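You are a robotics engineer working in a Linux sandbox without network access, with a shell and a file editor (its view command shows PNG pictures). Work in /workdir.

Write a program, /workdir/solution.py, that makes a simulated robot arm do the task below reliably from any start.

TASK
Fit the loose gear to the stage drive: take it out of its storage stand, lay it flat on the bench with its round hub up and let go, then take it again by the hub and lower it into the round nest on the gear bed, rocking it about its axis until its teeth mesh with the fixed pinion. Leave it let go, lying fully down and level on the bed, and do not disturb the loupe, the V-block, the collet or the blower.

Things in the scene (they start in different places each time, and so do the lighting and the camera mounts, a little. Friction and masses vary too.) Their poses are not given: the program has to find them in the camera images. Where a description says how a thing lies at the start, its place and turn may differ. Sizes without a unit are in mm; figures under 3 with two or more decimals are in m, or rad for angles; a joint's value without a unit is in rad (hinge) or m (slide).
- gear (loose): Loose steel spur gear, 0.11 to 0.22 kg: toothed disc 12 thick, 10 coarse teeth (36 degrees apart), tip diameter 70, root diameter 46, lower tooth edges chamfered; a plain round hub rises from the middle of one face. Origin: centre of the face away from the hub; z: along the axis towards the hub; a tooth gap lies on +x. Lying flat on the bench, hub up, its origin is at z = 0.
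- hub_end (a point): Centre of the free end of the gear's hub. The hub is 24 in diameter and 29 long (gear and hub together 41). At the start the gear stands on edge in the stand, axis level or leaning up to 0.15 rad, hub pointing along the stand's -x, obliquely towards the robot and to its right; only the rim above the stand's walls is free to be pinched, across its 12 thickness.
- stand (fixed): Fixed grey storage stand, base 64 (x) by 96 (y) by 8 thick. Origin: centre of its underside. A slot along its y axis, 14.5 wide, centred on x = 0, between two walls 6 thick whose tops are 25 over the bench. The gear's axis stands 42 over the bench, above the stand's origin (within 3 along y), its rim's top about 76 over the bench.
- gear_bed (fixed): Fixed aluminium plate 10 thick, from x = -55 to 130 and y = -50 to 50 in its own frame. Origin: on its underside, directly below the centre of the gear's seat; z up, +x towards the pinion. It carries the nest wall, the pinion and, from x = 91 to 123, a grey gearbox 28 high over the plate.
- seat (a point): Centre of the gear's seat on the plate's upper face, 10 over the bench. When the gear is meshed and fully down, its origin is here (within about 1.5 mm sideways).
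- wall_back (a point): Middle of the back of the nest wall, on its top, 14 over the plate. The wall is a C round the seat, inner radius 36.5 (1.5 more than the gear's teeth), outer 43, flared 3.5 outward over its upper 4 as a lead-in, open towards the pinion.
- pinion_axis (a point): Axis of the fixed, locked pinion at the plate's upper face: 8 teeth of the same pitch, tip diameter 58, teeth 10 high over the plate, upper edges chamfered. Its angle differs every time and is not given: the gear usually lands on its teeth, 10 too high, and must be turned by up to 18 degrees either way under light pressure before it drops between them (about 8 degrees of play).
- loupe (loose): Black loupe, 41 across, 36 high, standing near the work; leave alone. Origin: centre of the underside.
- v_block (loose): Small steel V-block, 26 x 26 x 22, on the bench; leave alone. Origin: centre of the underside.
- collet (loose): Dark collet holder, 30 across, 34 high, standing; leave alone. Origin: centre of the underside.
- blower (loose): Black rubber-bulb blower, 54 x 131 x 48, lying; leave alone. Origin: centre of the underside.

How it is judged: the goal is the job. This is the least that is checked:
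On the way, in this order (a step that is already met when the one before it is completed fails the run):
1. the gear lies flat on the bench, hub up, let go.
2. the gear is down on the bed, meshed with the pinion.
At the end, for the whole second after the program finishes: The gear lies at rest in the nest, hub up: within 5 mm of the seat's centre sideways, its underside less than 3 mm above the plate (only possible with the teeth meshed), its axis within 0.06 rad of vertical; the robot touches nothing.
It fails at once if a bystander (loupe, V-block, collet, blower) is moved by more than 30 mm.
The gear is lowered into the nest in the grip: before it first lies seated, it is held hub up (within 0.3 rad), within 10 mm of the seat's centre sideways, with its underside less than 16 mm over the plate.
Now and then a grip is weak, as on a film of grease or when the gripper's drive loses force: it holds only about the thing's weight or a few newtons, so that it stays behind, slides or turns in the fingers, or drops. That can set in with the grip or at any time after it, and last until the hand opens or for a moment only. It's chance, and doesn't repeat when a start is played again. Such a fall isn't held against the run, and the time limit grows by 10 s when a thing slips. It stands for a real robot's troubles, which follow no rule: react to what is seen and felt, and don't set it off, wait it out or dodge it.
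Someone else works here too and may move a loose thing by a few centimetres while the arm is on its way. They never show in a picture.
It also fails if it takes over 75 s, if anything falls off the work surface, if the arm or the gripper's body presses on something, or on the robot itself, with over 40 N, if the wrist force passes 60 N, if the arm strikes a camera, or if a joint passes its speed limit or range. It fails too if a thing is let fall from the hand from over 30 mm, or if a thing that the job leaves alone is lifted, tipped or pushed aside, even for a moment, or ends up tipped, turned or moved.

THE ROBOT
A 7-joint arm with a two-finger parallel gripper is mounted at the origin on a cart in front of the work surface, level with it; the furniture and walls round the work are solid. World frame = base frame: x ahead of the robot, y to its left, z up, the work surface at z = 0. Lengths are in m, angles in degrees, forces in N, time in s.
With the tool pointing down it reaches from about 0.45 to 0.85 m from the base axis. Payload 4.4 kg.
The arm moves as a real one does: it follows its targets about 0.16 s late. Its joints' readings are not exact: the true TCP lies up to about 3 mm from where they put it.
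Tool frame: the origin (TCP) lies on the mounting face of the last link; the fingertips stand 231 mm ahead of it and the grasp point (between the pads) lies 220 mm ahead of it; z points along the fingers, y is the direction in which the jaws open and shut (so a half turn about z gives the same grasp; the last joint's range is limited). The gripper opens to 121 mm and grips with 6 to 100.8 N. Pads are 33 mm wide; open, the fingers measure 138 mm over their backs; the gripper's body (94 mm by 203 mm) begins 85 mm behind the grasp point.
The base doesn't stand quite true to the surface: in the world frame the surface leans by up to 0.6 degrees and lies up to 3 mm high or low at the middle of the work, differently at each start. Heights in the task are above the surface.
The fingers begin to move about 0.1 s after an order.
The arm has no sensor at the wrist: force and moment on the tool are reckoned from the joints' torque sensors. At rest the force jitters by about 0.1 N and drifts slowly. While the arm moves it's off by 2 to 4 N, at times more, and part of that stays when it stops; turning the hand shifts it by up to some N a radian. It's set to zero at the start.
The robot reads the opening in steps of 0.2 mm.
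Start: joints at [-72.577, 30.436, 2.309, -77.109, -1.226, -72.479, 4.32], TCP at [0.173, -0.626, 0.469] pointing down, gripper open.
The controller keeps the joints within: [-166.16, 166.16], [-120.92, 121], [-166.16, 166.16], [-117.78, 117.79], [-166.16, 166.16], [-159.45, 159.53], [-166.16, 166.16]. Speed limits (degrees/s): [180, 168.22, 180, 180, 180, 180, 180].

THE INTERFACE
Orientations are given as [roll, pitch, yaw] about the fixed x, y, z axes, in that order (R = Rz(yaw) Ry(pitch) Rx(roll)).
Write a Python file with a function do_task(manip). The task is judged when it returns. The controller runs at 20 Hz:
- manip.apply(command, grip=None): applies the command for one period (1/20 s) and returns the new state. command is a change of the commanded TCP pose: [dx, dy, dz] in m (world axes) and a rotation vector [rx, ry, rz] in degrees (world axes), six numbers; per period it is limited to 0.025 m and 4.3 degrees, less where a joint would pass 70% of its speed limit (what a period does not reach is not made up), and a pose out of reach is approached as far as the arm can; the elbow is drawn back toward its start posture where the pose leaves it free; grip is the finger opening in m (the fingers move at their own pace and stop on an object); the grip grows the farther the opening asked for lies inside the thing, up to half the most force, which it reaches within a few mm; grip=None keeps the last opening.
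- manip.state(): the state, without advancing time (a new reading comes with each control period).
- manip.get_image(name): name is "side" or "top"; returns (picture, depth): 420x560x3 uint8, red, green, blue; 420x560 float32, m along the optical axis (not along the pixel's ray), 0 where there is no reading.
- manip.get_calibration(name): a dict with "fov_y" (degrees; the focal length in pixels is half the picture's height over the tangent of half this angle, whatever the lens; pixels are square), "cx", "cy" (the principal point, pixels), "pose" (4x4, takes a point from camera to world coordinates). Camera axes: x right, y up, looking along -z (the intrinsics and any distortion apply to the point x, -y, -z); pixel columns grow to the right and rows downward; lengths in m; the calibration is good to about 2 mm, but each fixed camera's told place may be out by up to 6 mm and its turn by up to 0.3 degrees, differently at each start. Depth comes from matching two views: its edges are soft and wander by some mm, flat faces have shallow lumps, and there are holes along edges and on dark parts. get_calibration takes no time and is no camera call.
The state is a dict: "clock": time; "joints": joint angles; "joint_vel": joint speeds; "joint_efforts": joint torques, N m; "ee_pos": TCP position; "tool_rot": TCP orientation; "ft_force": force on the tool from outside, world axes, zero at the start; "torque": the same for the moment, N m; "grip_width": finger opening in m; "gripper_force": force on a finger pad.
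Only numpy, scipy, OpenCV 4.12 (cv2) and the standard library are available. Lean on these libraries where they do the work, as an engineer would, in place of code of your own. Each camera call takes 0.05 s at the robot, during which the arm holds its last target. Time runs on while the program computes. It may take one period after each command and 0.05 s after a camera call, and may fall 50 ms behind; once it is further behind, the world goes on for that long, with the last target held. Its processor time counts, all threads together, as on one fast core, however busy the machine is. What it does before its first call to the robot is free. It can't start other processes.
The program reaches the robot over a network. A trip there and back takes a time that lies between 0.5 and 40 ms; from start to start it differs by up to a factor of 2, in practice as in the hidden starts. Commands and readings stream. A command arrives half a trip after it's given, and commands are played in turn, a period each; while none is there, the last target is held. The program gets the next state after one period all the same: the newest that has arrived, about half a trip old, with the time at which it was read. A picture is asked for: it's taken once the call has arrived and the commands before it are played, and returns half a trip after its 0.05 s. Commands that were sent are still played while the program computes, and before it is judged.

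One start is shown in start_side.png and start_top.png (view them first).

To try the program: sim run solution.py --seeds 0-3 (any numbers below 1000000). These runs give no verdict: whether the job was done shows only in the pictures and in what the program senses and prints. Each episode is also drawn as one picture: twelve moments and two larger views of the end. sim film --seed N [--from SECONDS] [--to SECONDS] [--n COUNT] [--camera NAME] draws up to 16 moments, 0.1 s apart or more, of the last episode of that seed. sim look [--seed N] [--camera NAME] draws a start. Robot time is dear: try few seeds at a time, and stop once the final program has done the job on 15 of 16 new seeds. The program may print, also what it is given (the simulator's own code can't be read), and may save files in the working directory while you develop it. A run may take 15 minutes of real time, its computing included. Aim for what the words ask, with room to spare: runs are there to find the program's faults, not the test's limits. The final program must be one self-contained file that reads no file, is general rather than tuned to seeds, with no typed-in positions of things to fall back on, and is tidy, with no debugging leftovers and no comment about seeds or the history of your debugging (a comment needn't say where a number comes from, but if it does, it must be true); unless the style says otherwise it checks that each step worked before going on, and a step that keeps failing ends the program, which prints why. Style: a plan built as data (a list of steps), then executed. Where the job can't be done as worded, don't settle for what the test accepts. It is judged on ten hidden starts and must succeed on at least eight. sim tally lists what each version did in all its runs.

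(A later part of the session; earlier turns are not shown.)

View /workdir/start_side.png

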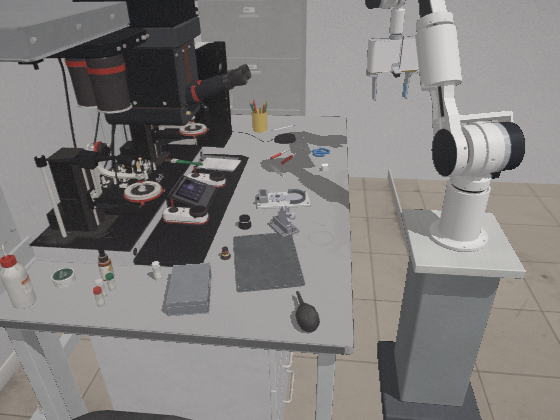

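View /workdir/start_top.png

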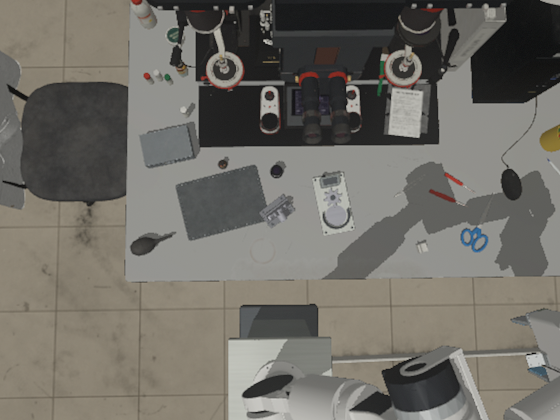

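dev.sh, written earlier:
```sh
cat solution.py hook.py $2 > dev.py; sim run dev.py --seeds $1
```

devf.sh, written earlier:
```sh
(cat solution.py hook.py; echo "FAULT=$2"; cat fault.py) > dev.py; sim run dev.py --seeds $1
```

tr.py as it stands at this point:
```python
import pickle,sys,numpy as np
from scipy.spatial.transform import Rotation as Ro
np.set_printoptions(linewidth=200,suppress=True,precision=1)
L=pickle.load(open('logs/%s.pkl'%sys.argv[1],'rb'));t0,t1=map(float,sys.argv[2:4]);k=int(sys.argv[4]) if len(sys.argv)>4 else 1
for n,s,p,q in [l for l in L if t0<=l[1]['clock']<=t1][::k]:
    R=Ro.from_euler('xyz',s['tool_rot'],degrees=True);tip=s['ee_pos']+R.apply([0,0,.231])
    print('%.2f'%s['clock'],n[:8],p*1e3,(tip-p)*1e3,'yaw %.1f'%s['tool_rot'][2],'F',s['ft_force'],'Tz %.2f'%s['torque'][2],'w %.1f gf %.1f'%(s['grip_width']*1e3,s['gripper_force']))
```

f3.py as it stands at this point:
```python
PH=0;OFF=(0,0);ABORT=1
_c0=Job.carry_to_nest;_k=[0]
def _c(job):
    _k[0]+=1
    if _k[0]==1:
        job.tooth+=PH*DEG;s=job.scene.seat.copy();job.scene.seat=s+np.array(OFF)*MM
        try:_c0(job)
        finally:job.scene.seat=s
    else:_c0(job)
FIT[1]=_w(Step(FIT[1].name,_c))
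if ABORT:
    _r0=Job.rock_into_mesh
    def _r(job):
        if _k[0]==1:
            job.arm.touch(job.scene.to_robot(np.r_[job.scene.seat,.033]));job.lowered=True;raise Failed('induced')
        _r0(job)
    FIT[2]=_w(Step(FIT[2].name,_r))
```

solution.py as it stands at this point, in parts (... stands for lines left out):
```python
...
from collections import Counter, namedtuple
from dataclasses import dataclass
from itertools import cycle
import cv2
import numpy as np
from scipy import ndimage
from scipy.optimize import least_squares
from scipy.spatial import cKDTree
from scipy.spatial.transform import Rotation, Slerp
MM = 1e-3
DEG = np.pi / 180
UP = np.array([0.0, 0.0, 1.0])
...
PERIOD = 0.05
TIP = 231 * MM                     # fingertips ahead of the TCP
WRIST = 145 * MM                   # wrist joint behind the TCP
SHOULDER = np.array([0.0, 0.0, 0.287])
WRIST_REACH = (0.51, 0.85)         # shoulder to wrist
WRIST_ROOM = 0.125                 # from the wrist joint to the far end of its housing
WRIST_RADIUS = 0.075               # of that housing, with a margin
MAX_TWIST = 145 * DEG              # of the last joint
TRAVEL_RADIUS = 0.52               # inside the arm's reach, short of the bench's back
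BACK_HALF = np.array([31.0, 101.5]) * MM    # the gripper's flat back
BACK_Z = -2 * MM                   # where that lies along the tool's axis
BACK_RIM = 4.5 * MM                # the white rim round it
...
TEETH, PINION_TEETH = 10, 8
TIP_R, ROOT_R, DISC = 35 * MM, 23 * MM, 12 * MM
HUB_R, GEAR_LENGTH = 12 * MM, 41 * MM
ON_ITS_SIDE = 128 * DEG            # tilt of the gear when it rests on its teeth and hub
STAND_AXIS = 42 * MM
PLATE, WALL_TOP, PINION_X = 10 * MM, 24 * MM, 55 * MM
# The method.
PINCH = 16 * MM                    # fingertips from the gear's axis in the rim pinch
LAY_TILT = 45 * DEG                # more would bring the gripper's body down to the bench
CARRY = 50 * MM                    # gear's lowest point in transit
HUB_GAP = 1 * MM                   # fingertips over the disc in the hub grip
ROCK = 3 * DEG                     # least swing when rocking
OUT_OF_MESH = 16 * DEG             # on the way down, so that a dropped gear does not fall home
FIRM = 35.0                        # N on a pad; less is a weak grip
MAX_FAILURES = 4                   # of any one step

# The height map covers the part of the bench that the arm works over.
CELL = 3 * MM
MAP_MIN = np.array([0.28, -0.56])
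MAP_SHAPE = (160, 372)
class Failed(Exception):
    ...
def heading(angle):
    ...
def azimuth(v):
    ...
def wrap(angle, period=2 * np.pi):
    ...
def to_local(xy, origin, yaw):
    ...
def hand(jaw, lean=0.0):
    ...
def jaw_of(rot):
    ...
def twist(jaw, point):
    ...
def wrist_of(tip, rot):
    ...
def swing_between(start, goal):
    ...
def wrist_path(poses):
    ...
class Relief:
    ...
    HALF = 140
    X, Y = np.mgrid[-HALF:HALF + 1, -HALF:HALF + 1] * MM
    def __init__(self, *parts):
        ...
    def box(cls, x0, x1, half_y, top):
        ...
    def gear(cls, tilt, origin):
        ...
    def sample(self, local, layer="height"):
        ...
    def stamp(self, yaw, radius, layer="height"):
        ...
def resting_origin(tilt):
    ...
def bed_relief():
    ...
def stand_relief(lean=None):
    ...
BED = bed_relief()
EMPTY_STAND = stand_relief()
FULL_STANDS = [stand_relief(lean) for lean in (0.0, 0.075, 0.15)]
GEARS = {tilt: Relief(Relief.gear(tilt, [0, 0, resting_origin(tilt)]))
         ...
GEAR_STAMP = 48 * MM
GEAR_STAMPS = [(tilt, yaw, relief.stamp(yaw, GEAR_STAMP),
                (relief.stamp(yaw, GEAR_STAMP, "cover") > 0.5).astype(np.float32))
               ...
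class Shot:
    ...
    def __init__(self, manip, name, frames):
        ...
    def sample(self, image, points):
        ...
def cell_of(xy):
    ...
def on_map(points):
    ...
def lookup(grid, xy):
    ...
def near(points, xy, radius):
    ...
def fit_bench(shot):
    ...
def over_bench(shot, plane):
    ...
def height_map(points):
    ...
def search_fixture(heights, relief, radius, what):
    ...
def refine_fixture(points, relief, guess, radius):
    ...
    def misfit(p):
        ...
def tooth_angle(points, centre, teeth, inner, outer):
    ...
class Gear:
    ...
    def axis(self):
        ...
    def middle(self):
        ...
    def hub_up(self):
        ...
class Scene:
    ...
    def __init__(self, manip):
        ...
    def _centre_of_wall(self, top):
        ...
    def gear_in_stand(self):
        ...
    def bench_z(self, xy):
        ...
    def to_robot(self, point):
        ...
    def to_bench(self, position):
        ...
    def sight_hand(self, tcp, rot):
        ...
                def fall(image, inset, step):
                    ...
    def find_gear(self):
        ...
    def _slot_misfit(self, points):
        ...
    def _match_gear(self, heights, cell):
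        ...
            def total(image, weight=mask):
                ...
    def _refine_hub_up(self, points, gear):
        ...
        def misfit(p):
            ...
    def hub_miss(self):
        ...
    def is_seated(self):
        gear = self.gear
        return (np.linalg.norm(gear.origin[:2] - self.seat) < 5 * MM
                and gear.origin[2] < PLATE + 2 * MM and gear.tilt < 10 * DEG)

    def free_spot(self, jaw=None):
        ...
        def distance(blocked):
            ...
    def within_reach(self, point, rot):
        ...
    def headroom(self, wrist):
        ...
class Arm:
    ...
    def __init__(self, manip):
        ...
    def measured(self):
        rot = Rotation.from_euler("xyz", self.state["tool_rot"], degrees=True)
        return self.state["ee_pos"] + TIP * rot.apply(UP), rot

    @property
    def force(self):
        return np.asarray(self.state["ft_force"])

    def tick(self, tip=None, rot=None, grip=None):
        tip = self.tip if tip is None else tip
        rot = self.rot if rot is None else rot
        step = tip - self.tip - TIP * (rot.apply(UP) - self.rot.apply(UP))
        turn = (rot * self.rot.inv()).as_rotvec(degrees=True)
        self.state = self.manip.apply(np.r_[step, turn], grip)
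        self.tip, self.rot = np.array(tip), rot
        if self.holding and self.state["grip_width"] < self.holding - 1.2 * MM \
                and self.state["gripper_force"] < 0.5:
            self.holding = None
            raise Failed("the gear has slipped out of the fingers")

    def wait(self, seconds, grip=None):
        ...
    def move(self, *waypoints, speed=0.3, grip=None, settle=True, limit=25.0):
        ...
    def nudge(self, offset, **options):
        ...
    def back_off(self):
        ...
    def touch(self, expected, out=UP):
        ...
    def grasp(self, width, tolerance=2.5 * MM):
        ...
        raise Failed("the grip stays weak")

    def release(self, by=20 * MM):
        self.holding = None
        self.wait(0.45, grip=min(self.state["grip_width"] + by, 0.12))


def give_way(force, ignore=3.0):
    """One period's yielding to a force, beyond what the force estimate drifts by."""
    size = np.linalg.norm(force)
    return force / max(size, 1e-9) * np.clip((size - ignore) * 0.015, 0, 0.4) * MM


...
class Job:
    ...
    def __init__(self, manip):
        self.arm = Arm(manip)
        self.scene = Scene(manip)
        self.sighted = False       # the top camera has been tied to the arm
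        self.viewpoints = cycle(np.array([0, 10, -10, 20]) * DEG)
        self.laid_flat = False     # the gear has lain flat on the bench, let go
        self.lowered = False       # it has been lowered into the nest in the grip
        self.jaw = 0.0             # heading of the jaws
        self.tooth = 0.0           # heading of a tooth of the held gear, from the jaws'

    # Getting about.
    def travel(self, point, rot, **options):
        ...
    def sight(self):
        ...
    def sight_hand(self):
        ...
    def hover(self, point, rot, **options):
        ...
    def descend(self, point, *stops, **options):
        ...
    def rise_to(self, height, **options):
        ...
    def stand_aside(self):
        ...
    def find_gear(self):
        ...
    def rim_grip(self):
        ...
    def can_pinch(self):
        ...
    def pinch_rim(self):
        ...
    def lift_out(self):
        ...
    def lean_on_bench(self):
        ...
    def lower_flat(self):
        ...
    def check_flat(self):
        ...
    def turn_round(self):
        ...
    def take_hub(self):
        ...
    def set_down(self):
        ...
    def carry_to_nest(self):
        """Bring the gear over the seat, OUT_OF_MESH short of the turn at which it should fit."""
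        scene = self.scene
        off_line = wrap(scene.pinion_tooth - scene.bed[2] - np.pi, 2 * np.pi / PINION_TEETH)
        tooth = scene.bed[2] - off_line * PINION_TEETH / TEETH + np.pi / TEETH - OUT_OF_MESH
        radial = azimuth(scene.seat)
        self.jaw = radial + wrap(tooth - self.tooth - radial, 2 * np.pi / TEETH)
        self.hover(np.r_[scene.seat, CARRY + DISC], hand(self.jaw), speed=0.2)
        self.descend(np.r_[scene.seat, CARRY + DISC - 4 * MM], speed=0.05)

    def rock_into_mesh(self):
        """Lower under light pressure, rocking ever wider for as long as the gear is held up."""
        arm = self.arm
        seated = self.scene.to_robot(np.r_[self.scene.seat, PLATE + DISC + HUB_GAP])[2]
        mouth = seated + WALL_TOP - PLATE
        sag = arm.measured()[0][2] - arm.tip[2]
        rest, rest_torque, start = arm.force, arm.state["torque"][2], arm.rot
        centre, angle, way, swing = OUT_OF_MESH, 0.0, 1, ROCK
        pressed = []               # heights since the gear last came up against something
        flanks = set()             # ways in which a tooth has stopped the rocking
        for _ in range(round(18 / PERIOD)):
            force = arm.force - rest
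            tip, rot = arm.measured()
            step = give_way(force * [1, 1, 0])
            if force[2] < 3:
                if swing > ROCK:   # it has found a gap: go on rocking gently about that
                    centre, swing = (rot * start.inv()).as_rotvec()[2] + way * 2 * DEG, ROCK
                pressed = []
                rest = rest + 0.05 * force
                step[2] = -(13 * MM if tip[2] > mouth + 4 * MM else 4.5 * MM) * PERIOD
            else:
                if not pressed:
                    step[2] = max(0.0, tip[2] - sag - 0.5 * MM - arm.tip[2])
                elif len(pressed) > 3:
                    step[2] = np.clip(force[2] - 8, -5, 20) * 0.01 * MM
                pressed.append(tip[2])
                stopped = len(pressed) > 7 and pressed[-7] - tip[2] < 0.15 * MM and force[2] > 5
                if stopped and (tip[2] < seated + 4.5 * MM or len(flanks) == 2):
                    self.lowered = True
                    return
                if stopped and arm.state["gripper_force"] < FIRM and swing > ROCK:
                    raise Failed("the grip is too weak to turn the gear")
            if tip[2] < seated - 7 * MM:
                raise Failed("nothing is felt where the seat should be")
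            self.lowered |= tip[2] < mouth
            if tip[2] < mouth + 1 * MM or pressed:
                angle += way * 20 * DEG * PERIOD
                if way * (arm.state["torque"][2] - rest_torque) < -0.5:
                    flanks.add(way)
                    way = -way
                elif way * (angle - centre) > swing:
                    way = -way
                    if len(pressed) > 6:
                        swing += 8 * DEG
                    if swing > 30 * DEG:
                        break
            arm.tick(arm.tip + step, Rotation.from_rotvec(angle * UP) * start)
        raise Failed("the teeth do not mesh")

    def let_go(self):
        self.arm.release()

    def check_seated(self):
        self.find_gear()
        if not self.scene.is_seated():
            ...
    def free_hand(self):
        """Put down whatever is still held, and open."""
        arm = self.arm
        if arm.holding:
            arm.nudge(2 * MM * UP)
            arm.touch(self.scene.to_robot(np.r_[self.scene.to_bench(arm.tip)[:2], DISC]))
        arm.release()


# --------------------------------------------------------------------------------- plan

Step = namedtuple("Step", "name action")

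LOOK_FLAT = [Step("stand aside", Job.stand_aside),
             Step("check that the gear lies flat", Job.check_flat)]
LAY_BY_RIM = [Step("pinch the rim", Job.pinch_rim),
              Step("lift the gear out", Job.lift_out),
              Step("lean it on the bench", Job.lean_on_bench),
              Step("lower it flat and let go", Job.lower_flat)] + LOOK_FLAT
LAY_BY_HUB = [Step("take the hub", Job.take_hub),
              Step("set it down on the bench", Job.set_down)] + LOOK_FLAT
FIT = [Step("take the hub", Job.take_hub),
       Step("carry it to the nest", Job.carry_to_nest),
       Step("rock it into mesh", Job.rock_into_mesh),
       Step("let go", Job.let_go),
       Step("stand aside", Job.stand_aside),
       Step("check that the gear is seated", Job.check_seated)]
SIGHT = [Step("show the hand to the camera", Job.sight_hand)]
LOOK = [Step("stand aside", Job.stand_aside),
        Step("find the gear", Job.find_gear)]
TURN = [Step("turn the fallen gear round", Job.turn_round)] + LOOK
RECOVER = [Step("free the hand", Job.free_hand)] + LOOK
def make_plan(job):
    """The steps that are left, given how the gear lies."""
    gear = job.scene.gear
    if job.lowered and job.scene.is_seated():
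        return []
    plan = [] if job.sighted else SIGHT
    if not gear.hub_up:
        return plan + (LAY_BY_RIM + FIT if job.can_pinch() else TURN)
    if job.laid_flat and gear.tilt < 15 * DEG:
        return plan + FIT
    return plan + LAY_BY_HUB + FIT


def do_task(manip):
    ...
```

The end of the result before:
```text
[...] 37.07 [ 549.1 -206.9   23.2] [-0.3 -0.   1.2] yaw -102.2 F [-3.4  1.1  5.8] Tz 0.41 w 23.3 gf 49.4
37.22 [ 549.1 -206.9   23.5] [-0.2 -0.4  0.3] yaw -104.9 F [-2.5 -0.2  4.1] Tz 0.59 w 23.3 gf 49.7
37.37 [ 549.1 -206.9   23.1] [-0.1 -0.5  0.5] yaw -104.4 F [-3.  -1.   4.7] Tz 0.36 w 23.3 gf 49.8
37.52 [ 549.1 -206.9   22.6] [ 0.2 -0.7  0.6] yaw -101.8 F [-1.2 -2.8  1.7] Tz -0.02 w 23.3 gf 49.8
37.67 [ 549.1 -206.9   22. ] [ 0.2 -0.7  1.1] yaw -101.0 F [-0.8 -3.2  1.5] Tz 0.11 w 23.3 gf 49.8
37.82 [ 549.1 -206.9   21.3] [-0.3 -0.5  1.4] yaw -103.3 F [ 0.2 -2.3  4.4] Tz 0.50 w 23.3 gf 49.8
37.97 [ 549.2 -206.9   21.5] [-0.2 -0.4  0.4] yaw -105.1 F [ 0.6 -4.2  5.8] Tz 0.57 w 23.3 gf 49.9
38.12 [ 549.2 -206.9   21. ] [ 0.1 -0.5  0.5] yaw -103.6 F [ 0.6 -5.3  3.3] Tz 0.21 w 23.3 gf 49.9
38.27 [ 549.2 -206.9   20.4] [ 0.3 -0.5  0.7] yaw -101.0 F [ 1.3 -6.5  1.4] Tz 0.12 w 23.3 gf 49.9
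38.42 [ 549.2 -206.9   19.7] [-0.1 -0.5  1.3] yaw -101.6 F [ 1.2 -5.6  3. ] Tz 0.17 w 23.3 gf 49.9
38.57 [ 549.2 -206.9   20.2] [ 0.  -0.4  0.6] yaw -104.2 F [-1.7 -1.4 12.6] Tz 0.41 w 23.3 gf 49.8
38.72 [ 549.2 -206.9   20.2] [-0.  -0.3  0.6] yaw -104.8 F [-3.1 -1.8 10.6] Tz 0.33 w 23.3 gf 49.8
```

```bash
cd /workdir; sed -i "s/'Tz %.2f'%s\['torque'\]\[2\]/'Tz %.2f t7 %.2f'%(s['torque'][2],s['joint_efforts'][6])/" tr.py; python3 tr.py 404346 31 38.8 2| awk '{for(i=1;i<=NF;i++)if($i=="yaw"||$i=="Tz"||$i=="t7")printf "%s ",$(i+1); printf "| "}'; echo; echo;  python3 tr.py 420930 50 56 3| awk '{for(i=1;i<=NF;i++)if($i=="yaw"||$i=="Tz"||$i=="t7")printf "%s ",$(i+1); printf "| "}'
```

```text
-124.5 0.02 0.15 | -124.5 -0.03 0.13 | -124.5 -0.02 0.12 | -124.4 -0.02 -0.24 | -123.3 0.03 -0.11 | -121.6 -0.03 -0.19 | -119.7 -0.07 -0.22 | -117.8 -0.10 -0.28 | -115.8 -0.16 -0.30 | -113.8 -0.09 -0.24 | -111.8 -0.03 -0.20 | -109.8 0.14 -0.03 | -107.8 0.18 0.03 | -106.8 0.07 0.05 | -107.6 0.06 0.24 | -109.3 0.18 0.33 | -110.2 0.12 0.10 | -109.4 0.09 -0.05 | -107.6 0.11 -0.04 | -106.7 0.12 0.09 | -107.6 0.19 0.37 | -109.3 0.30 0.45 | -110.2 0.18 0.19 | -109.4 0.10 -0.07 | -107.8 0.12 -0.03 | -106.9 0.15 0.12 | -107.6 0.08 0.26 | -109.3 0.02 0.16 | -111.2 -0.10 0.05 | -113.1 -0.05 0.13 | -115.1 -0.04 0.11 | -117.1 0.00 0.14 | -118.9 -0.10 -0.05 | -119.0 -0.15 -0.32 | -117.6 0.00 -0.15 | -115.8 -0.07 -0.22 | -113.9 -0.14 -0.29 | -111.9 -0.07 -0.23 | -109.9 0.01 -0.15 | -107.9 -0.02 -0.17 | -105.9 -0.09 -0.24 | -103.9 -0.10 -0.26 | -101.9 -0.17 -0.34 | -99.8 -0.29 -0.42 | -98.8 -0.26 -0.34 | -99.6 -0.18 -0.02 | -101.3 -0.04 0.15 | -102.9 0.27 0.32 | -102.9 0.18 -0.01 | -101.6 -0.00 -0.14 | -99.8 -0.01 -0.15 | -98.8 0.00 -0.06 | -99.6 0.03 0.20 | -101.3 0.13 0.30 | -102.9 0.15 0.24 | -102.9 0.07 -0.09 | -101.6 -0.04 -0.24 | -99.8 -0.17 -0.33 | -98.8 -0.28 -0.34 | -99.6 -0.12 0.04 | -101.3 0.17 0.34 | -103.1 0.38 0.53 | -104.9 0.59 0.70 | -104.9 0.50 0.28 | -103.6 0.19 0.03 | -101.8 -0.02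 -0.15 | -100.8 0.09 0.07 | -101.6 0.12 0.30 | -103.3 0.50 0.64 | -104.9 0.47 0.42 | -104.9 0.40 0.20 | -103.6 0.21 0.06 | -101.8 0.09 -0.04 | -100.8 0.11 0.05 | -101.6 0.17 0.30 | -103.3 0.22 0.40 | -104.8 0.50 0.58 | -104.8 0.33 0.18 | 

-93.8 -0.49 -0.66 | -91.6 -0.51 -0.69 | -90.7 -0.30 -0.08 | -92.9 -0.36 -0.19 | -93.8 -0.27 -0.44 | -91.7 -0.15 -0.29 | -88.8 -0.19 -0.33 | -85.8 -0.40 -0.57 | -83.0 -0.42 -0.46 | -83.3 -0.37 -0.24 | -85.8 -0.52 -0.38 | -88.7 -0.60 -0.44 | -91.7 -0.50 -0.34 | -94.7 -0.28 -0.13 | -97.6 0.13 0.28 | -100.6 -0.18 -0.03 | -103.5 0.10 0.28 | -106.5 0.37 0.58 | -108.6 0.44 0.52 | -107.3 -0.06 -0.22 | -104.7 -0.02 -0.21 | -101.7 -0.33 -0.48 | -98.9 -0.13 -0.23 | -99.2 -0.26 -0.06 | -101.8 0.07 0.25 | -102.7 -0.16 -0.35 | -100.6 -0.42 -0.57 | -98.6 -0.30 -0.38 | -100.0 -0.23 -0.06 | -102.7 -0.11 0.04 | -105.6 0.20 0.34 | -108.6 0.18 0.32 | -110.7 0.32 0.39 | -109.4 0.09 -0.03 | -106.7 -0.22 -0.36 | -103.8 -0.22 -0.40 | -100.8 -0.10 -0.26 | -99.7 -0.02 0.19 | -101.9 0.04 0.21 | -103.9 0.23 0.32 |
```

```bash
cd /workdir; python3 - <<'E'
s=open('solution.py').read()
def rep(a,b):
    global s
    assert s.count(a)==1,a
    s=s.replace(a,b)
def between(a,b,new):
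    global s
    i=s.index(a);j=s.index(b,i);s=s[:i]+new+s[j:]
between("    def rock_into_mesh","    def let_go",'''    def lower_to_mouth(self):
        """Go down until the gear is just over the nest's wall, or touches something."""
        arm = self.arm
        mouth = self.scene.to_robot(np.r_[self.scene.seat, WALL_TOP + DISC + HUB_GAP])[2]
        self.unloaded = arm.wrench
        while arm.tip[2] > mouth + 1.5 * MM and (arm.wrench - self.unloaded)[2] < 3:
            self.unloaded += 0.15 * (arm.wrench - self.unloaded)
            arm.tick(arm.tip - 13 * MM * PERIOD * UP)
        if arm.tip[2] > mouth + 1.5 * MM:
            arm.tick(np.r_[arm.tip[:2], arm.measured()[0][2] - 1 * MM])

    def rock_into_mesh(self):
        """Lower under light pressure, rocking ever wider for as long as the gear is held up."""
        arm = self.arm
        seated = self.scene.to_robot(np.r_[self.scene.seat, PLATE + DISC + HUB_GAP])[2]
        start, rot = arm.tip, arm.rot
        centre, angle, way, swing = OUT_OF_MESH, 0.0, 1, ROCK
        heights = []
        level = np.inf             # where the gear was last held up
        flanks = set()             # ways in which a tooth has stopped the rocking there
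        for _ in range(round(16 / PERIOD)):
            load = arm.wrench - self.unloaded
            heights.append(arm.measured()[0][2])
            height = heights[-1]
            held_up = len(heights) > 10 and heights[-9] - height < 0.2 * MM and load[2] > 4
            self.lowered |= height < seated + 13 * MM
            if held_up and (height < seated + 4.5 * MM or len(flanks) == 2):
                return
            if height < seated - 7 * MM:
                raise Failed("nothing is felt where the seat should be")
            if held_up and swing > ROCK and arm.state["gripper_force"] < 0.5 * FIRM:
                raise Failed("the grip is too weak to turn the gear")

            if height < level - 1.5 * MM and swing > ROCK:    # it has found a gap
                centre, swing, flanks = angle - 2 * way * DEG, ROCK, set()
            if way * load[5] < -0.6:
                flanks = flanks | {way} if held_up else flanks
                centre = min(centre, angle - ROCK) if way > 0 else max(centre, angle + ROCK)
                way = -way
            elif way * (angle - centre) > swing:
                way = -way
                if held_up:
                    level, swing = height, swing + 9 * DEG
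                if swing > 35 * DEG:
                    break
            over_gap = swing > ROCK and load[2] < 3
            angle += way * (6 if over_gap else 20) * DEG * PERIOD

            short = np.clip(1 - load[2] / PRESSURE, -1.5, 1)
            tip = arm.tip + give_way(load[:3] * [1, 1, 0], ignore=2.5, gain=0.04)
            tip[:2] = np.clip(tip[:2], start[:2] - 5 * MM, start[:2] + 5 * MM)
            tip[2] -= 5 * MM * PERIOD * short * abs(short)
            arm.tick(tip, Rotation.from_rotvec(angle * UP) * rot)
        raise Failed("the teeth do not mesh")

''')
rep('''    def tick(self, tip=None''','''    @property
    def wrench(self):
        return np.r_[self.state["ft_force"], self.state["torque"]]

    def tick(self, tip=None''')
rep("def give_way(force, ignore=3.0):","def give_way(force, ignore=3.0, gain=0.015):")
rep("(size - ignore) * 0.015","(size - ignore) * gain")
rep("FIRM = 35.0 ","PRESSURE = 10.0                    # N on the gear while it is rocked\nFIRM = 35.0 ")
rep("# heading of a tooth of the held gear, from the jaws'\n","# heading of a tooth of the held gear, from the jaws'\n        self.unloaded = None       # force and moment read with the gear hanging free\n")
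rep('''       Step("rock it into mesh"''','''       Step("lower it to the nest's mouth", Job.lower_to_mouth),
       Step("rock it into mesh"''')
rep("job.laid_flat and gear.tilt < 15 * DEG","job.laid_flat and gear.tilt < 8 * DEG")
open('solution.py','w').write(s)
E
sed -i 's/FIT\[2\]/FIT[3]/g' f2.py
cat > r.sh <<'E'
(echo "$2"; cat f2.py) > f3.py; sh dev.sh $1 f3.py | grep -v -e 'pinch the' -e 'lift the' -e 'show the' -e 'lower it f' -e 'lean it' -e drawn -e 'hub miss'
E
sh r.sh 16 "PH=11;OFF=(-3,3);ABORT=0";sh r.sh 19 "PH=18;OFF=(2.5,-2.5);ABORT=0"; sh r.sh 17 "PH=0;OFF=(0,0);ABORT=1"; sh devf.sh 18 "('carry it',10,3,.0012)" | tail -16
```

```text
seed 16: ran (43.23 s, 0.6 s of it while the program computed)
  peaks (forces smoothed over 0.04 s; joint_speed as a share of its limit): {'wrist_N': 14.17, 'joint_speed': 0.34}
  printed:
       19.6 check that the gear [503.9  77.9   0. ] tilt 0.0 to 0 tooth 14.2 d_seat [-60.4 318.6] gain 0.116 misfit 0.0033 raw z -0.2 tilt 6.7
       26.5 take the hub   tip [504.5  77.7  59. ] jaw 9 w 23.1 gf 50 dF 11 shift [2.8 1.7 0.9] felt 1.0 q4 -109 q7 89
       29.6 carry it to th tip [ 560.9 -238.    58.6] jaw -35 w 23.1 gf 50 dF 4 shift [2.7 1.2 0.9] felt 1.0 q4 -92 q7 100
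       31.1 lower it to th tip [ 561.  -238.    41.3] jaw -35 w 23.1 gf 50 dF 3 shift [2.7 1.2 0.9] felt 1.0 q4 -94 q7 102
       38.6 rock it into m tip [ 564.8 -236.6   19.9] jaw -35 w 23.1 gf 50 dF 15 shift [2.7 1.2 0.9] felt 1.0 q4 -96 q7 82
       39.1 let go         tip [ 564.6 -237.4   18.9] jaw -35 w 43.1 gf 0 dF 10 shift [2.7 1.2 0.9] felt 1.0 q4 -96 q7 85
       41.4 check that the gear [ 563.5 -238.9    8.9] tilt 3.2 to 99 tooth -8.4 d_seat [-0.7  1.8] gain 0.107 misfit 0.0032 raw z 8.9 tilt 3.2
    41.4 s: the gear is seated and meshed.
    log 402859
1 run
seed 19: ran (79.13 s, 0.98 s of it while the program computed)
  peaks (forces smoothed over 0.04 s; joint_speed as a share of its limit): {'wrist_N': 17.47, 'joint_speed': 0.35}
  printed:
       19.8 check that the gear [494.9  66.7   0. ] tilt 0.0 to 0 tooth 16.6 d_seat [-60.  261.1] gain 0.113 misfit 0.0036 raw z -0.9 tilt 5.8
    25.9 s: weak grip (11 N), gripping anew
       28.0 take the hub   tip [495.3  66.8  58.3] jaw 8 w 23.5 gf 49 dF 11 shift [-3.6 -8.6  6.3] felt 0.6 q4 -111 q7 87
       30.8 carry it to th tip [ 557.1 -197.    58.2] jaw -12 w 23.5 gf 49 dF 5 shift [-5.  -9.2  6.3] felt 0.6 q4 -97 q7 80
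       32.3 lower it to th tip [ 557.3 -197.    41.1] jaw -12 w 23.5 gf 49 dF 3 shift [-5.  -9.2  6.3] felt 0.6 q4 -98 q7 81
       39.9 rock it into m tip [ 559.2 -196.9   31.1] jaw -12 w 23.5 gf 50 dF 18 shift [-5.  -9.2  6.3] felt 0.6 q4 -101 q7 46
    39.9 s, 'rock it into mesh' failed: the teeth do not mesh
          touch 19.5 early
       41.4 free the hand  tip [ 559.4 -196.7   31.9] jaw -12 w 43.4 gf 0 dF 12 shift [-5.  -9.2  6.3] felt 0.6 q4 -100 q7 41
       44.0 find the gear  gear [ 558.  -198.2   12.5] tilt 17.2 to 168 tooth 9.6 d_seat [ 3.1 -3.8] gain 0.154 misfit 0.0036 raw z 12.5 tilt 17.2
       51.7 take the hub   tip [ 553.6 -197.6   58.7] jaw -12 w 23.1 gf 50 dF 11 shift [-5.  -9.2  6.3] felt 0.6 q4 -110 q7 77
       57.1 set it down on tip [ 451.  -290.1   10.8] jaw -12 w 43.1 gf 0 dF 10 shift [-5.  -9.2  6.3] felt 0.6 q4 -108 q7 68
       59.4 check that the gear [ 450.8 -293.3    0. ] tilt 0.0 to 0 tooth 16.6 d_seat [-104.1  -98.9] gain 0.101 misfit 0.0027 raw z -1.7 tilt 2.0
          sight None
       66.9 take the hub   tip [ 451.2 -293.6   58.4] jaw -33 w 23.1 gf 50 dF 10 shift [-5.  -9.2  6.3] felt -1.1 q4 -106 q7 90
       69.1 carry it to th tip [ 554.7 -194.5   58.5] jaw -35 w 23.1 gf 50 dF 3 shift [-5.2 -8.9  6.3] felt -1.1 q4 -99 q7 106
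       70.6 lower it to th tip [ 554.7 -194.5   40.5] jaw -35 w 23.1 gf 50 dF 2 shift [-5.2 -8.9  6.3] felt -1.1 q4 -99 q7 106
       74.5 rock it into m tip [ 554.9 -196.8   22.7] jaw -35 w 23.1 gf 50 dF 11 shift [-5.2 -8.9  6.3] felt -1.1 q4 -100 q7 92
       74.9 let go         tip [ 554.4 -196.1   21.9] jaw -35 w 43.1 gf 0 dF 12 shift [-5.2 -8.9  6.3] felt -1.1 q4 -100 q7 90
       77.3 check that the gear [ 556.  -194.5    7.6] tilt 1.2 to 75 tooth -6.7 d_seat [ 1.1 -0.1] gain 0.094 misfit 0.0029 raw z 7.6 tilt 1.2
    77.3 s: the gear is seated and meshed.
    log 400421
1 run
seed 17: ran (70.53 s, 0.98 s of it while the program computed)
  peaks (forces smoothed over 0.04 s; joint_speed as a share of its limit): {'wrist_N': 11.98, 'joint_speed': 0.45}
  printed:
       18.9 check that the gear [476.4 179.2   0. ] tilt 0.0 to 0 tooth -2.0 d_seat [-65.  396.2] gain 0.105 misfit 0.0033 raw z -1.3 tilt 3.3
       26.1 take the hub   tip [477.  179.1  58.1] jaw 21 w 23.1 gf 50 dF 11 shift [ 4.9 -5.1  5.1] felt 0.2 q4 -109 q7 90
       29.6 carry it to th tip [ 541.2 -217.4   58.6] jaw -21 w 23.1 gf 50 dF 4 shift [ 3.9 -4.4  5.1] felt 0.2 q4 -97 q7 86
       31.2 lower it to th tip [ 541.3 -217.4   40.8] jaw -21 w 23.1 gf 50 dF 2 shift [ 3.9 -4.4  5.1] felt 0.2 q4 -98 q7 88
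       32.6 rock it into m tip [ 542.6 -216.8   31.9] jaw -21 w 23.1 gf 50 dF 8 shift [ 3.9 -4.4  5.1] felt 0.2 q4 -99 q7 89
    32.6 s, 'rock it into mesh' failed: induced
          touch 20.5 early
       34.2 free the hand  tip [ 540.2 -218.3   32.3] jaw -21 w 43.1 gf 0 dF 7 shift [ 3.9 -4.4  5.1] felt 0.2 q4 -99 q7 90
       36.5 find the gear  gear [ 540.2 -218.3   11.8] tilt 12.2 to -164 tooth -12.1 d_seat [-1.2 -1.2] gain 0.139 misfit 0.0042 raw z 11.8 tilt 12.2
       43.9 take the hub   tip [ 535.1 -220.5   57.8] jaw 16 w 23.3 gf 50 dF 11 shift [ 4.4 -4.5  5.1] felt 0.2 q4 -99 q7 55
          touch 7.2 early
       47.8 set it down on tip [ 432.7 -308.2   19.8] jaw 16 w 43.2 gf 0 dF 15 shift [ 4.4 -4.5  5.1] felt 0.2 q4 -108 q7 40
       50.4 check that the gear [ 432.6 -309.1    0. ] tilt 0.0 to 0 tooth -12.2 d_seat [-108.8  -92. ] gain 0.102 misfit 0.0035 raw z -1.7 tilt 2.2
       58.0 take the hub   tip [ 432.9 -309.7   58.2] jaw -36 w 23.1 gf 50 dF 14 shift [ 4.1 -4.2  5.1] felt -1.5 q4 -106 q7 90
       60.2 carry it to th tip [ 541.3 -217.4   58.8] jaw -31 w 23.1 gf 50 dF 3 shift [ 4.  -4.4  5.1] felt -1.5 q4 -98 q7 101
       61.8 lower it to th tip [ 541.2 -217.4   40.8] jaw -31 w 23.1 gf 50 dF 2 shift [ 4.  -4.4  5.1] felt -1.5 q4 -99 q7 101
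       65.9 rock it into m tip [ 543.4 -219.7   23.3] jaw -31 w 23.1 gf 50 dF 14 shift [ 4.  -4.4  5.1] felt -1.5 q4 -100 q7 85
       66.3 let go         tip [ 542.6 -218.6   22.2] jaw -31 w 43.1 gf 0 dF 9 shift [ 4.  -4.4  5.1] felt -1.5 q4 -100 q7 86
       68.7 check that the gear [ 544.7 -218.5    7. ] tilt 3.1 to -54 tooth 9.8 d_seat [ 3.2 -1.4] gain 0.086 misfit 0.0028 raw z 7.0 tilt 3.1
    68.7 s: the gear is seated and meshed.
    log 420930
1 run
       30.3 find the gear  gear [ 520.8 -102.1    4.2] tilt 18.7 to 67 tooth -11.9 d_seat [-13.7  85.2] gain 0.171 misfit 0.0035 raw z 4.2 tilt 18.7
       38.7 take the hub   tip [524.3 -95.2  58.7] jaw 67 w 23.9 gf 48 dF 14 shift [-3.7 -6.8  9.2] felt -1.3 q4 -107 q7 20
          touch 7.9 early
       42.3 set it down on tip [504.6  15.9  20.4] jaw 67 w 43.6 gf 0 dF 11 shift [-3.7 -6.8  9.2] felt -1.3 q4 -113 q7 25
       45.1 check that the gear [504.9  16.1   0. ] tilt 0.0 to 0 tooth 12.3 d_seat [-29.5 203.4] gain 0.131 misfit 0.0030 raw z 0.8 tilt 4.3
          hub miss 2.5
       52.0 take the hub   tip [505.4  16.2  58.3] jaw 2 w 23.3 gf 50 dF 11 shift [-3.6 -6.4  9.2] felt 0.3 q4 -110 q7 87
       54.5 carry it to th tip [ 534.1 -187.3   58.2] jaw -32 w 23.3 gf 50 dF 4 shift [-3.6 -6.6  9.2] felt 0.3 q4 -100 q7 98
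       56.1 lower it to th tip [ 534.2 -187.3   40.5] jaw -32 w 23.3 gf 50 dF 2 shift [-3.6 -6.6  9.2] felt 0.3 q4 -101 q7 100
       59.9 rock it into m tip [ 535.  -187.7   23.2] jaw -32 w 23.3 gf 49 dF 11 shift [-3.6 -6.6  9.2] felt 0.3 q4 -103 q7 89
       60.4 let go         tip [ 534.2 -187.5   22.3] jaw -32 w 43.2 gf 0 dF 10 shift [-3.6 -6.6  9.2] felt 0.3 q4 -103 q7 87
       62.7 check that the gear [ 535.  -189.4    8.4] tilt 1.2 to -158 tooth -2.7 d_seat [ 0.6 -2.1] gain 0.104 misfit 0.0030 raw z 8.4 tilt 1.2
    62.7 s: the gear is seated and meshed.
    log 386260
seed 18 drawn, picture: /workdir/pics/film_38_18.png
1 run
```

```bash
cd /workdir; python3 tr.py 400421 32.2 40 2| cut -c1-6,16-
```

```text
32.23 [ 552.4 -206.1   41.6] [-0.2 -0.1  2.6] yaw -101.9 F [ 2.8  1.8 -3.2] Tz -0.09 t7 0.05 w 23.5 gf 49.3
32.33 [ 552.4 -206.1   40.3] [-0.2 -0.1  2.6] yaw -101.9 F [ 2.3  1.5 -3.1] Tz -0.07 t7 0.05 w 23.5 gf 49.3
32.43 [ 552.4 -206.1   39.8] [-0.2 -0.1  1.8] yaw -101.8 F [ 1.3  1.1 -2.9] Tz -0.04 t7 -0.25 w 23.5 gf 49.3
32.53 [ 552.4 -206.1   39.3] [-0.3 -0.1  1.2] yaw -100.8 F [-0.1  0.7 -3. ] Tz 0.04 t7 -0.14 w 23.5 gf 49.3
32.63 [ 552.4 -206.1   38.8] [-0.5  0.1  0.5] yaw -99.1 F [-1.   0.6 -3.7] Tz 0.09 t7 -0.07 w 23.5 gf 49.3
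32.73 [ 552.4 -206.1   38.3] [-0.3  0.1  0.6] yaw -97.2 F [-0.1  1.4 -3.6] Tz 0.07 t7 -0.07 w 23.5 gf 49.3
32.83 [ 552.4 -206.1   37.8] [-0.2 -0.   1. ] yaw -95.2 F [-0.3  1.6 -2.8] Tz 0.08 t7 -0.09 w 23.5 gf 49.3
32.93 [ 552.3 -206.1   37.4] [-0.2 -0.1  1.1] yaw -93.2 F [-0.9  1.5 -3. ] Tz 0.12 t7 -0.04 w 23.5 gf 49.3
33.03 [ 552.3 -206.1   36.9] [-0.1 -0.1  1.2] yaw -91.2 F [ 0.4  1.5 -3.6] Tz 0.02 t7 -0.12 w 23.5 gf 49.3
33.13 [ 552.3 -206.1   36.4] [-0.1 -0.1  1.2] yaw -89.2 F [ 0.2  1.  -2.5] Tz 0.01 t7 -0.15 w 23.5 gf 49.3
33.23 [ 552.3 -206.1   36. ] [-0.1 -0.1  1.2] yaw -87.2 F [-0.2  1.  -4. ] Tz 0.05 t7 -0.08 w 23.5 gf 49.3
33.33 [ 552.3 -206.1   35.5] [-0.1 -0.1  1.3] yaw -85.2 F [-0.3  1.9 -4. ] Tz 0.07 t7 -0.06 w 23.5 gf 49.3
33.43 [ 552.3 -206.1   35. ] [-0.   0.   1.4] yaw -84.2 F [-0.5  2.3 -3.8] Tz 0.08 t7 0.01 w 23.5 gf 49.3
33.53 [ 552.3 -206.1   34.5] [-0.2  0.   1.7] yaw -85.0 F [ 0.1  2.7 -3.2] Tz 0.06 t7 0.20 w 23.5 gf 49.3
33.63 [ 552.3 -206.1   34. ] [-0.7 -0.3  1.5] yaw -86.7 F [ 0.2  1.9 -3.2] Tz 0.04 t7 0.16 w 23.5 gf 49.3
33.73 [ 552.3 -206.1   33.5] [-0.4 -0.2  1.3] yaw -87.6 F [ 0.8  3.  -1.6] Tz 0.00 t7 -0.05 w 23.5 gf 49.3
33.83 [ 552.3 -206.1   33.2] [ 0.2 -0.   1.4] yaw -86.8 F [ 0.4  2.3 -2.2] Tz 0.01 t7 -0.14 w 23.5 gf 49.3
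33.93 [ 552.3 -206.1   32.7] [0.4 0.  1. ] yaw -85.1 F [ 1.5  1.7 -3.8] Tz -0.04 t7 -0.20 w 23.5 gf 49.3
34.03 [ 552.3 -206.1   32.2] [0.2 0.2 0.9] yaw -84.2 F [ 1.4  1.2 -2.3] Tz -0.12 t7 -0.14 w 23.5 gf 49.4
34.13 [ 552.3 -206.1   31.8] [0.1 0.1 1.4] yaw -85.0 F [ 2.3  1.  -2.5] Tz -0.06 t7 0.13 w 23.5 gf 49.4
34.23 [ 552.3 -206.1   31.3] [ 0.6 -0.1  1.7] yaw -86.7 F [ 4.2  2.  -1.9] Tz 0.05 t7 0.24 w 23.5 gf 49.4
34.33 [ 552.3 -206.1   31. ] [ 1.  -0.3  1.7] yaw -87.6 F [3.3 2.7 4.4] Tz 0.07 t7 0.06 w 23.5 gf 49.6
34.43 [ 552.3 -206.1   31. ] [ 0.9 -0.7  1.6] yaw -86.8 F [0.6 2.8 9.2] Tz -0.05 t7 -0.22 w 23.5 gf 49.7
34.53 [ 552.3 -206.1   31.1] [ 0.9 -1.1  1.5] yaw -85.2 F [ 1.1  1.8 11.4] Tz -0.16 t7 -0.30 w 23.5 gf 49.7
34.63 [ 552.3 -206.1   31.1] [ 1.1 -1.1  1.5] yaw -84.3 F [1.8 1.7 8.9] Tz -0.16 t7 -0.19 w 23.5 gf 49.7
34.73 [ 552.3 -206.1   31.1] [ 1.1 -0.8  1.5] yaw -85.1 F [3.1 1.3 5.7] Tz -0.08 t7 0.07 w 23.5 gf 49.6
34.83 [ 552.3 -206.1   31.1] [ 1.  -0.8  1.5] yaw -86.7 F [1.5 1.8 6.7] Tz -0.03 t7 0.12 w 23.5 gf 49.6
34.93 [ 552.3 -206.1   31.1] [ 1.2 -0.8  1.5] yaw -87.6 F [2.1 1.9 6.7] Tz 0.02 t7 -0.02 w 23.5 gf 49.6
35.03 [ 552.3 -206.1   31.1] [ 1.2 -1.1  1.5] yaw -86.8 F [-0.1  1.5 10.4] Tz -0.10 t7 -0.28 w 23.5 gf 49.7
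35.13 [ 552.3 -206.1   31.2] [ 1.3 -1.3  1.4] yaw -85.2 F [ 0.8  0.6 10.4] Tz -0.11 t7 -0.28 w 23.5 gf 49.7
35.23 [ 552.3 -206.1   31.2] [ 1.2 -1.2  1.4] yaw -83.3 F [0.5 1.3 8.8] Tz -0.06 t7 -0.20 w 23.5 gf 49.7
35.33 [ 552.3 -206.1   31.3] [ 1.1 -1.2  1.4] yaw -81.4 F [1.4 1.7 8.8] Tz -0.16 t7 -0.33 w 23.5 gf 49.7
35.43 [ 552.3 -206.1   31.3] [ 1.  -1.   1.4] yaw -79.4 F [1.6 1.7 9.7] Tz -0.23 t7 -0.41 w 23.5 gf 49.7
35.53 [ 552.3 -206.1   31.3] [ 1.  -0.7  1.4] yaw -77.4 F [ 0.8  2.2 11.1] Tz -0.20 t7 -0.34 w 23.5 gf 49.7
35.63 [ 552.3 -206.1   31.4] [ 1.  -0.5  1.3] yaw -75.6 F [1.7 2.  9.1] Tz -0.25 t7 -0.32 w 23.5 gf 49.6
35.73 [ 552.3 -206.1   31.4] [ 1.  -0.4  1.3] yaw -75.5 F [3.3 1.8 6.7] Tz -0.16 t7 0.04 w 23.5 gf 49.6
35.83 [ 552.3 -206.1   31.4] [ 0.9 -0.2  1.4] yaw -76.8 F [2.5 2.3 5.4] Tz -0.09 t7 0.10 w 23.5 gf 49.6
35.93 [ 552.3 -206.1   31.4] [ 0.9 -0.4  1.3] yaw -78.7 F [2.2 2.6 6.5] Tz -0.10 t7 0.07 w 23.5 gf 49.6
36.03 [ 552.3 -206.1   31.4] [ 1.  -0.6  1.3] yaw -80.6 F [2.7 2.9 5.7] Tz -0.11 t7 0.07 w 23.5 gf 49.6
36.13 [ 552.3 -206.1   31.4] [ 0.9 -0.7  1.3] yaw -82.6 F [2.3 3.  6.3] Tz -0.06 t7 0.08 w 23.5 gf 49.6
36.23 [ 552.3 -206.1   31.4] [ 1.  -0.8  1.3] yaw -84.6 F [2.4 3.2 6. ] Tz -0.06 t7 0.10 w 23.5 gf 49.6
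36.33 [ 552.3 -206.1   31.4] [ 1.  -0.8  1.3] yaw -86.6 F [2.3 3.2 6. ] Tz -0.01 t7 0.14 w 23.5 gf 49.6
36.43 [ 552.3 -206.1   31.4] [ 1.6 -0.7  1.4] yaw -88.5 F [3.9 2.4 2.7] Tz 0.22 t7 0.39 w 23.5 gf 49.5
36.53 [ 552.3 -206.1   31.3] [ 2.4 -0.6  1.5] yaw -90.5 F [6.8 1.5 0.7] Tz 0.28 t7 0.43 w 23.5 gf 49.6
36.63 [ 552.5 -206.1   31.1] [ 3.  -0.6  1.7] yaw -92.5 F [10.  -0.1 -0.7] Tz 0.25 t7 0.43 w 23.5 gf 49.6
36.73 [ 553.  -206.2   30.8] [ 3.3 -0.6  1.9] yaw -94.1 F [10.  -0.5  0.8] Tz 0.30 t7 0.41 w 23.5 gf 49.7
36.83 [ 553.4 -206.3   30.6] [ 3.5 -0.7  2.1] yaw -95.2 F [9.  0.1 2.7] Tz 0.32 t7 0.48 w 23.5 gf 49.7
36.93 [ 553.7 -206.4   30.5] [ 4.  -0.8  2.2] yaw -96.6 F [ 8.9 -0.4  4.2] Tz 0.35 t7 0.54 w 23.5 gf 49.7
37.03 [ 554.  -206.5   30.5] [ 4.7 -1.   2.2] yaw -98.4 F [10.4 -0.8  4.3] Tz 0.35 t7 0.49 w 23.5 gf 49.8
37.13 [ 554.5 -206.7   30.4] [ 3.8 -0.4  2.3] yaw -100.5 F [ 5.1  4.1 14.6] Tz -0.06 t7 0.07 w 23.5 gf 49.8
37.23 [ 554.5 -206.6   30.7] [2.5 0.6 2. ] yaw -102.4 F [ 4.6  5.5 13.2] Tz -0.04 t7 0.13 w 23.5 gf 49.8
37.33 [ 554.6 -206.5   30.9] [2.4 0.5 1.8] yaw -104.4 F [ 4.7  4.7 12.6] Tz -0.05 t7 0.09 w 23.5 gf 49.7
37.43 [ 554.7 -206.4   31. ] [2.2 0.2 1.7] yaw -106.2 F [ 4.2  5.5 11.7] Tz 0.02 t7 0.11 w 23.5 gf 49.7
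37.53 [ 554.7 -206.3   31.1] [2.1 0.  1.6] yaw -106.3 F [ 2.7  5.3 13.9] Tz -0.08 t7 -0.27 w 23.5 gf 49.7
37.63 [ 554.7 -206.2   31.4] [ 1.9 -0.1  1.3] yaw -105.0 F [ 2.6  4.3 14. ] Tz -0.21 t7 -0.36 w 23.5 gf 49.7
37.73 [ 554.7 -206.2   31.6] [1.5 0.2 1.2] yaw -103.2 F [ 2.5  4.4 11.9] Tz -0.20 t7 -0.35 w 23.5 gf 49.6
37.83 [ 554.7 -206.2   31.7] [0.9 0.5 1.1] yaw -101.2 F [ 1.7  4.6 11.2] Tz -0.16 t7 -0.29 w 23.5 gf 49.6
37.93 [ 554.7 -206.1   31.8] [0.4 0.6 1. ] yaw -99.3 F [2.3 5.5 9.7] Tz -0.20 t7 -0.35 w 23.5 gf 49.5
38.03 [ 554.7 -206.    31.8] [0.2 0.6 0.9] yaw -97.3 F [ 2.4  4.9 10. ] Tz -0.28 t7 -0.44 w 23.5 gf 49.5
38.13 [ 554.7 -205.9   31.9] [0.  0.6 0.9] yaw -95.3 F [ 1.5  4.6 10. ] Tz -0.23 t7 -0.42 w 23.5 gf 49.5
38.23 [ 554.7 -205.9   31.9] [0.  0.5 0.9] yaw -93.3 F [0.8 4.4 9.1] Tz -0.15 t7 -0.34 w 23.5 gf 49.5
38.33 [ 554.7 -205.8   31.9] [0.  0.2 0.9] yaw -91.3 F [0.4 5.  8.5] Tz -0.07 t7 -0.20 w 23.5 gf 49.5
38.43 [ 554.6 -205.8   32. ] [-0.1 -0.3  0.9] yaw -89.3 F [0.4 3.2 7.4] Tz -0.01 t7 -0.18 w 23.5 gf 49.6
38.53 [ 554.6 -205.8   32. ] [-0.3 -1.   0.9] yaw -87.3 F [1.2 2.3 7.2] Tz -0.09 t7 -0.24 w 23.5 gf 49.6
38.63 [ 554.6 -205.8   32. ] [-0.4 -1.4  0.9] yaw -85.3 F [1.1 1.1 7.3] Tz -0.12 t7 -0.25 w 23.5 gf 49.6
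38.73 [ 554.6 -205.8   32. ] [-0.4 -1.5  0.9] yaw -83.3 F [0.3 0.9 6.4] Tz -0.06 t7 -0.18 w 23.5 gf 49.5
38.83 [ 554.6 -205.8   32. ] [-0.3 -1.5  0.9] yaw -81.3 F [-1.1  1.1  7.1] Tz 0.02 t7 -0.15 w 23.5 gf 49.6
38.93 [ 554.6 -205.8   32. ] [-0.2 -1.3  0.9] yaw -79.3 F [-1.1  0.8  9.3] Tz -0.01 t7 -0.18 w 23.5 gf 49.6
39.03 [ 554.5 -205.8   32. ] [-0.1 -1.   0.9] yaw -77.3 F [-1.3  0.9  8.7] Tz -0.01 t7 -0.15 w 23.5 gf 49.6
39.13 [ 554.4 -205.8   32. ] [ 0.  -0.8  0.9] yaw -75.3 F [-0.5  1.3  8.3] Tz -0.05 t7 -0.18 w 23.5 gf 49.6
39.23 [ 554.4 -205.8   32. ] [ 0.  -0.7  0.9] yaw -73.3 F [-0.4  1.1  8.8] Tz -0.08 t7 -0.23 w 23.5 gf 49.6
39.33 [ 554.4 -205.8   32. ] [ 0.  -0.5  0.9] yaw -71.3 F [0.5 1.4 8.8] Tz -0.16 t7 -0.31 w 23.5 gf 49.6
39.43 [ 554.3 -205.8   32.1] [ 0.  -0.4  0.8] yaw -69.3 F [-0.2  1.   9. ] Tz -0.10 t7 -0.28 w 23.5 gf 49.6
39.53 [ 554.3 -205.8   32.1] [-0.1 -0.3  0.8] yaw -67.3 F [-0.2  0.8  9.3] Tz -0.14 t7 -0.29 w 23.5 gf 49.6
39.63 [ 554.3 -205.8   32.1] [-0.1 -0.3  0.8] yaw -65.3 F [-0.1  2.2  9.6] Tz -0.17 t7 -0.34 w 23.5 gf 49.6
39.73 [ 554.3 -205.8   32.2] [-0.2 -0.2  0.8] yaw -63.3 F [-0.1  2.6  9.9] Tz -0.17 t7 -0.35 w 23.5 gf 49.5
39.83 [ 554.3 -205.8   32.2] [-0.2 -0.2  0.8] yaw -61.3 F [0.3 2.8 9.2] Tz -0.20 t7 -0.33 w 23.5 gf 49.5
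39.93 [ 554.3 -205.8   32.2] [-0.1 -0.2  0.8] yaw -59.3 F [1.1 1.8 8.4] Tz -0.19 t7 -0.31 w 23.5 gf 49.5
```

```bash
cd /workdir; python3 - <<'E'
s=open('solution.py').read()
def rep(a,b):
    global s
    assert s.count(a)==1,a
    s=s.replace(a,b)
rep('''        self.hover(np.r_[scene.seat, CARRY + DISC], hand(self.jaw), speed=0.2)
        self.descend(np.r_[scene.seat, CARRY + DISC - 4 * MM], speed=0.05)
''','''        # The wall guides a gear that comes down short of the seat; nothing guides one beyond it.
        aim = np.r_[scene.seat, CARRY + DISC] - 1 * MM * heading(scene.bed[2])
        self.hover(aim, hand(self.jaw), speed=0.2)
        self.descend(aim - 4 * MM * UP, speed=0.05)
''')
rep('''            tip[:2] = np.clip(''','''            if swing > ROCK and held_up:    # edge towards the wall, which centres the gear
                tip -= 1.2 * MM * PERIOD * heading(self.scene.bed[2])
            tip[:2] = np.clip(''')
rep("PLATE + 2 * MM and gear.tilt < 10 * DEG","PLATE + 1.5 * MM and gear.tilt < 7.5 * DEG")
open('solution.py','w').write(s)
E
sh r.sh 19 "PH=18;OFF=(2.5,-2.5);ABORT=0"; sh r.sh 20 "PH=-12;OFF=(4,2);ABORT=0";sh r.sh 21 "PH=14;OFF=(-3,0);ABORT=0"; sh devf.sh 22 "('carry it',10,2,.0012)" | tail -12
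```

```text
seed 19: ran (42.74 s, 0.59 s of it while the program computed)
  peaks (forces smoothed over 0.04 s; joint_speed as a share of its limit): {'wrist_N': 12.03, 'joint_speed': 0.35}
  printed:
          touch -3.0 early
       19.9 check that the gear [495.3  66.2   0. ] tilt 0.0 to 0 tooth 16.4 d_seat [-59.7 260.7] gain 0.115 misfit 0.0034 raw z -0.8 tilt 4.2
       26.9 take the hub   tip [495.7  66.3  58.3] jaw 8 w 23.5 gf 49 dF 11 shift [-3.9 -8.8  6.3] felt 0.6 q4 -111 q7 87
       29.6 carry it to th tip [ 556.2 -196.6   58.3] jaw -12 w 23.5 gf 49 dF 3 shift [-5.4 -8.8  6.3] felt 0.6 q4 -97 q7 80
       31.1 lower it to th tip [ 556.3 -196.6   41.1] jaw -12 w 23.5 gf 49 dF 2 shift [-5.4 -8.8  6.3] felt 0.6 q4 -98 q7 81
       38.1 rock it into m tip [ 553.8 -195.4   22.6] jaw -12 w 23.3 gf 49 dF 12 shift [-5.4 -8.8  6.3] felt 0.6 q4 -100 q7 76
       38.5 let go         tip [ 553.7 -194.4   22. ] jaw -12 w 43.2 gf 0 dF 8 shift [-5.4 -8.8  6.3] felt 0.6 q4 -100 q7 78
       40.9 check that the gear [ 554.3 -195.4    7.6] tilt 0.6 to -172 tooth 0.2 d_seat [-0.6 -1. ] gain 0.094 misfit 0.0034 raw z 7.6 tilt 0.6
    40.9 s: the gear is seated and meshed.
    log 400421
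1 run
seed 20: ran (41.97 s, 0.59 s of it while the program computed)
  peaks (forces smoothed over 0.04 s; joint_speed as a share of its limit): {'wrist_N': 16.92, 'joint_speed': 0.39}
  printed:
       19.3 check that the gear [507.2  76.2   0. ] tilt 0.0 to 0 tooth -6.7 d_seat [ 40.1 288.3] gain 0.103 misfit 0.0033 raw z -1.0 tilt 4.6
       26.1 take the hub   tip [507.7  76.3  58.4] jaw 9 w 23.1 gf 50 dF 12 shift [ 1.3  3.5 -1.6] felt 1.1 q4 -108 q7 88
       29.0 carry it to th tip [ 470.  -210.1   58.6] jaw -24 w 23.1 gf 50 dF 6 shift [-0.   3.6 -1.6] felt 1.1 q4 -107 q7 84
       30.5 lower it to th tip [ 470.  -210.1   41.1] jaw -24 w 23.1 gf 50 dF 3 shift [-0.   3.6 -1.6] felt 1.1 q4 -108 q7 84
       37.5 rock it into m tip [ 469.1 -212.    19.4] jaw -24 w 23.1 gf 50 dF 17 shift [-0.   3.6 -1.6] felt 1.1 q4 -109 q7 76
       37.9 let go         tip [ 467.1 -210.9   18.5] jaw -24 w 43.1 gf 4 dF 14 shift [-0.   3.6 -1.6] felt 1.1 q4 -110 q7 73
       40.1 check that the gear [ 468.1 -212.3    8.4] tilt 1.7 to -161 tooth 3.2 d_seat [ 0.9 -0.2] gain 0.103 misfit 0.0030 raw z 8.4 tilt 1.7
    40.1 s: the gear is seated and meshed.
    log 425064
1 run
seed 21: ran (40.25 s, 0.62 s of it while the program computed)
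  peaks (forces smoothed over 0.04 s; joint_speed as a share of its limit): {'wrist_N': 8.92, 'joint_speed': 0.48}
  printed:
       19.8 check that the gear [502.9  12.3   0. ] tilt 0.0 to 0 tooth -2.2 d_seat [ 36.5 155.5] gain 0.128 misfit 0.0040 raw z 0.5 tilt 3.3
       26.9 take the hub   tip [503.5  12.   58.6] jaw 1 w 23.1 gf 50 dF 8 shift [-4.4 -6.4 -3.4] felt -0.3 q4 -110 q7 86
       29.2 carry it to th tip [ 462.5 -143.3   58.3] jaw -5 w 23.1 gf 50 dF 5 shift [-4.3 -6.7 -3.4] felt -0.3 q4 -112 q7 72
       30.7 lower it to th tip [ 462.4 -143.3   40.2] jaw -5 w 23.1 gf 50 dF 2 shift [-4.3 -6.7 -3.4] felt -0.3 q4 -113 q7 71
       35.7 rock it into m tip [ 463.8 -143.1   22.9] jaw -5 w 23.1 gf 50 dF 12 shift [-4.3 -6.7 -3.4] felt -0.3 q4 -114 q7 59
       36.1 let go         tip [ 463.7 -143.1   22.7] jaw -5 w 43.1 gf 0 dF 9 shift [-4.3 -6.7 -3.4] felt -0.3 q4 -114 q7 58
       38.4 check that the gear [ 464.7 -144.4    9. ] tilt 1.0 to -73 tooth 13.8 d_seat [-1.7 -1.2] gain 0.108 misfit 0.0031 raw z 9.0 tilt 1.0
    38.4 s: the gear is seated and meshed.
    log 438304
1 run
       26.5 take the hub   tip [505.9  25.4  57.9] jaw 3 w 23.3 gf 49 dF 13 shift [2.  0.1 1. ] felt 1.1 q4 -109 q7 87
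    FAULT at 26.9583
          sight None
       29.3 carry it to th tip [ 424.4 -225.2   58.2] jaw -27 w 23.1 gf 50 dF 3 shift [2.  0.1 1. ] felt 1.1 q4 -111 q7 81
       30.9 lower it to th tip [ 424.6 -225.    40. ] jaw -27 w 23.1 gf 50 dF 2 shift [2.  0.1 1. ] felt 1.1 q4 -112 q7 80
       34.1 rock it into m tip [ 424.3 -223.7   25.4] jaw -27 w 23.1 gf 50 dF 13 shift [2.  0.1 1. ] felt 1.1 q4 -113 q7 68
       34.6 let go         tip [ 424.7 -223.9   25. ] jaw -27 w 43.1 gf 0 dF 12 shift [2.  0.1 1. ] felt 1.1 q4 -114 q7 67
       36.8 check that the gear [ 422.4 -224.9    8.2] tilt 2.8 to 40 tooth 13.7 d_seat [-3.2 -0.1] gain 0.095 misfit 0.0034 raw z 8.2 tilt 2.8
    36.8 s: the gear is seated and meshed.
    log 434909
seed 22 drawn, picture: /workdir/pics/film_42_22.png
1 run
```

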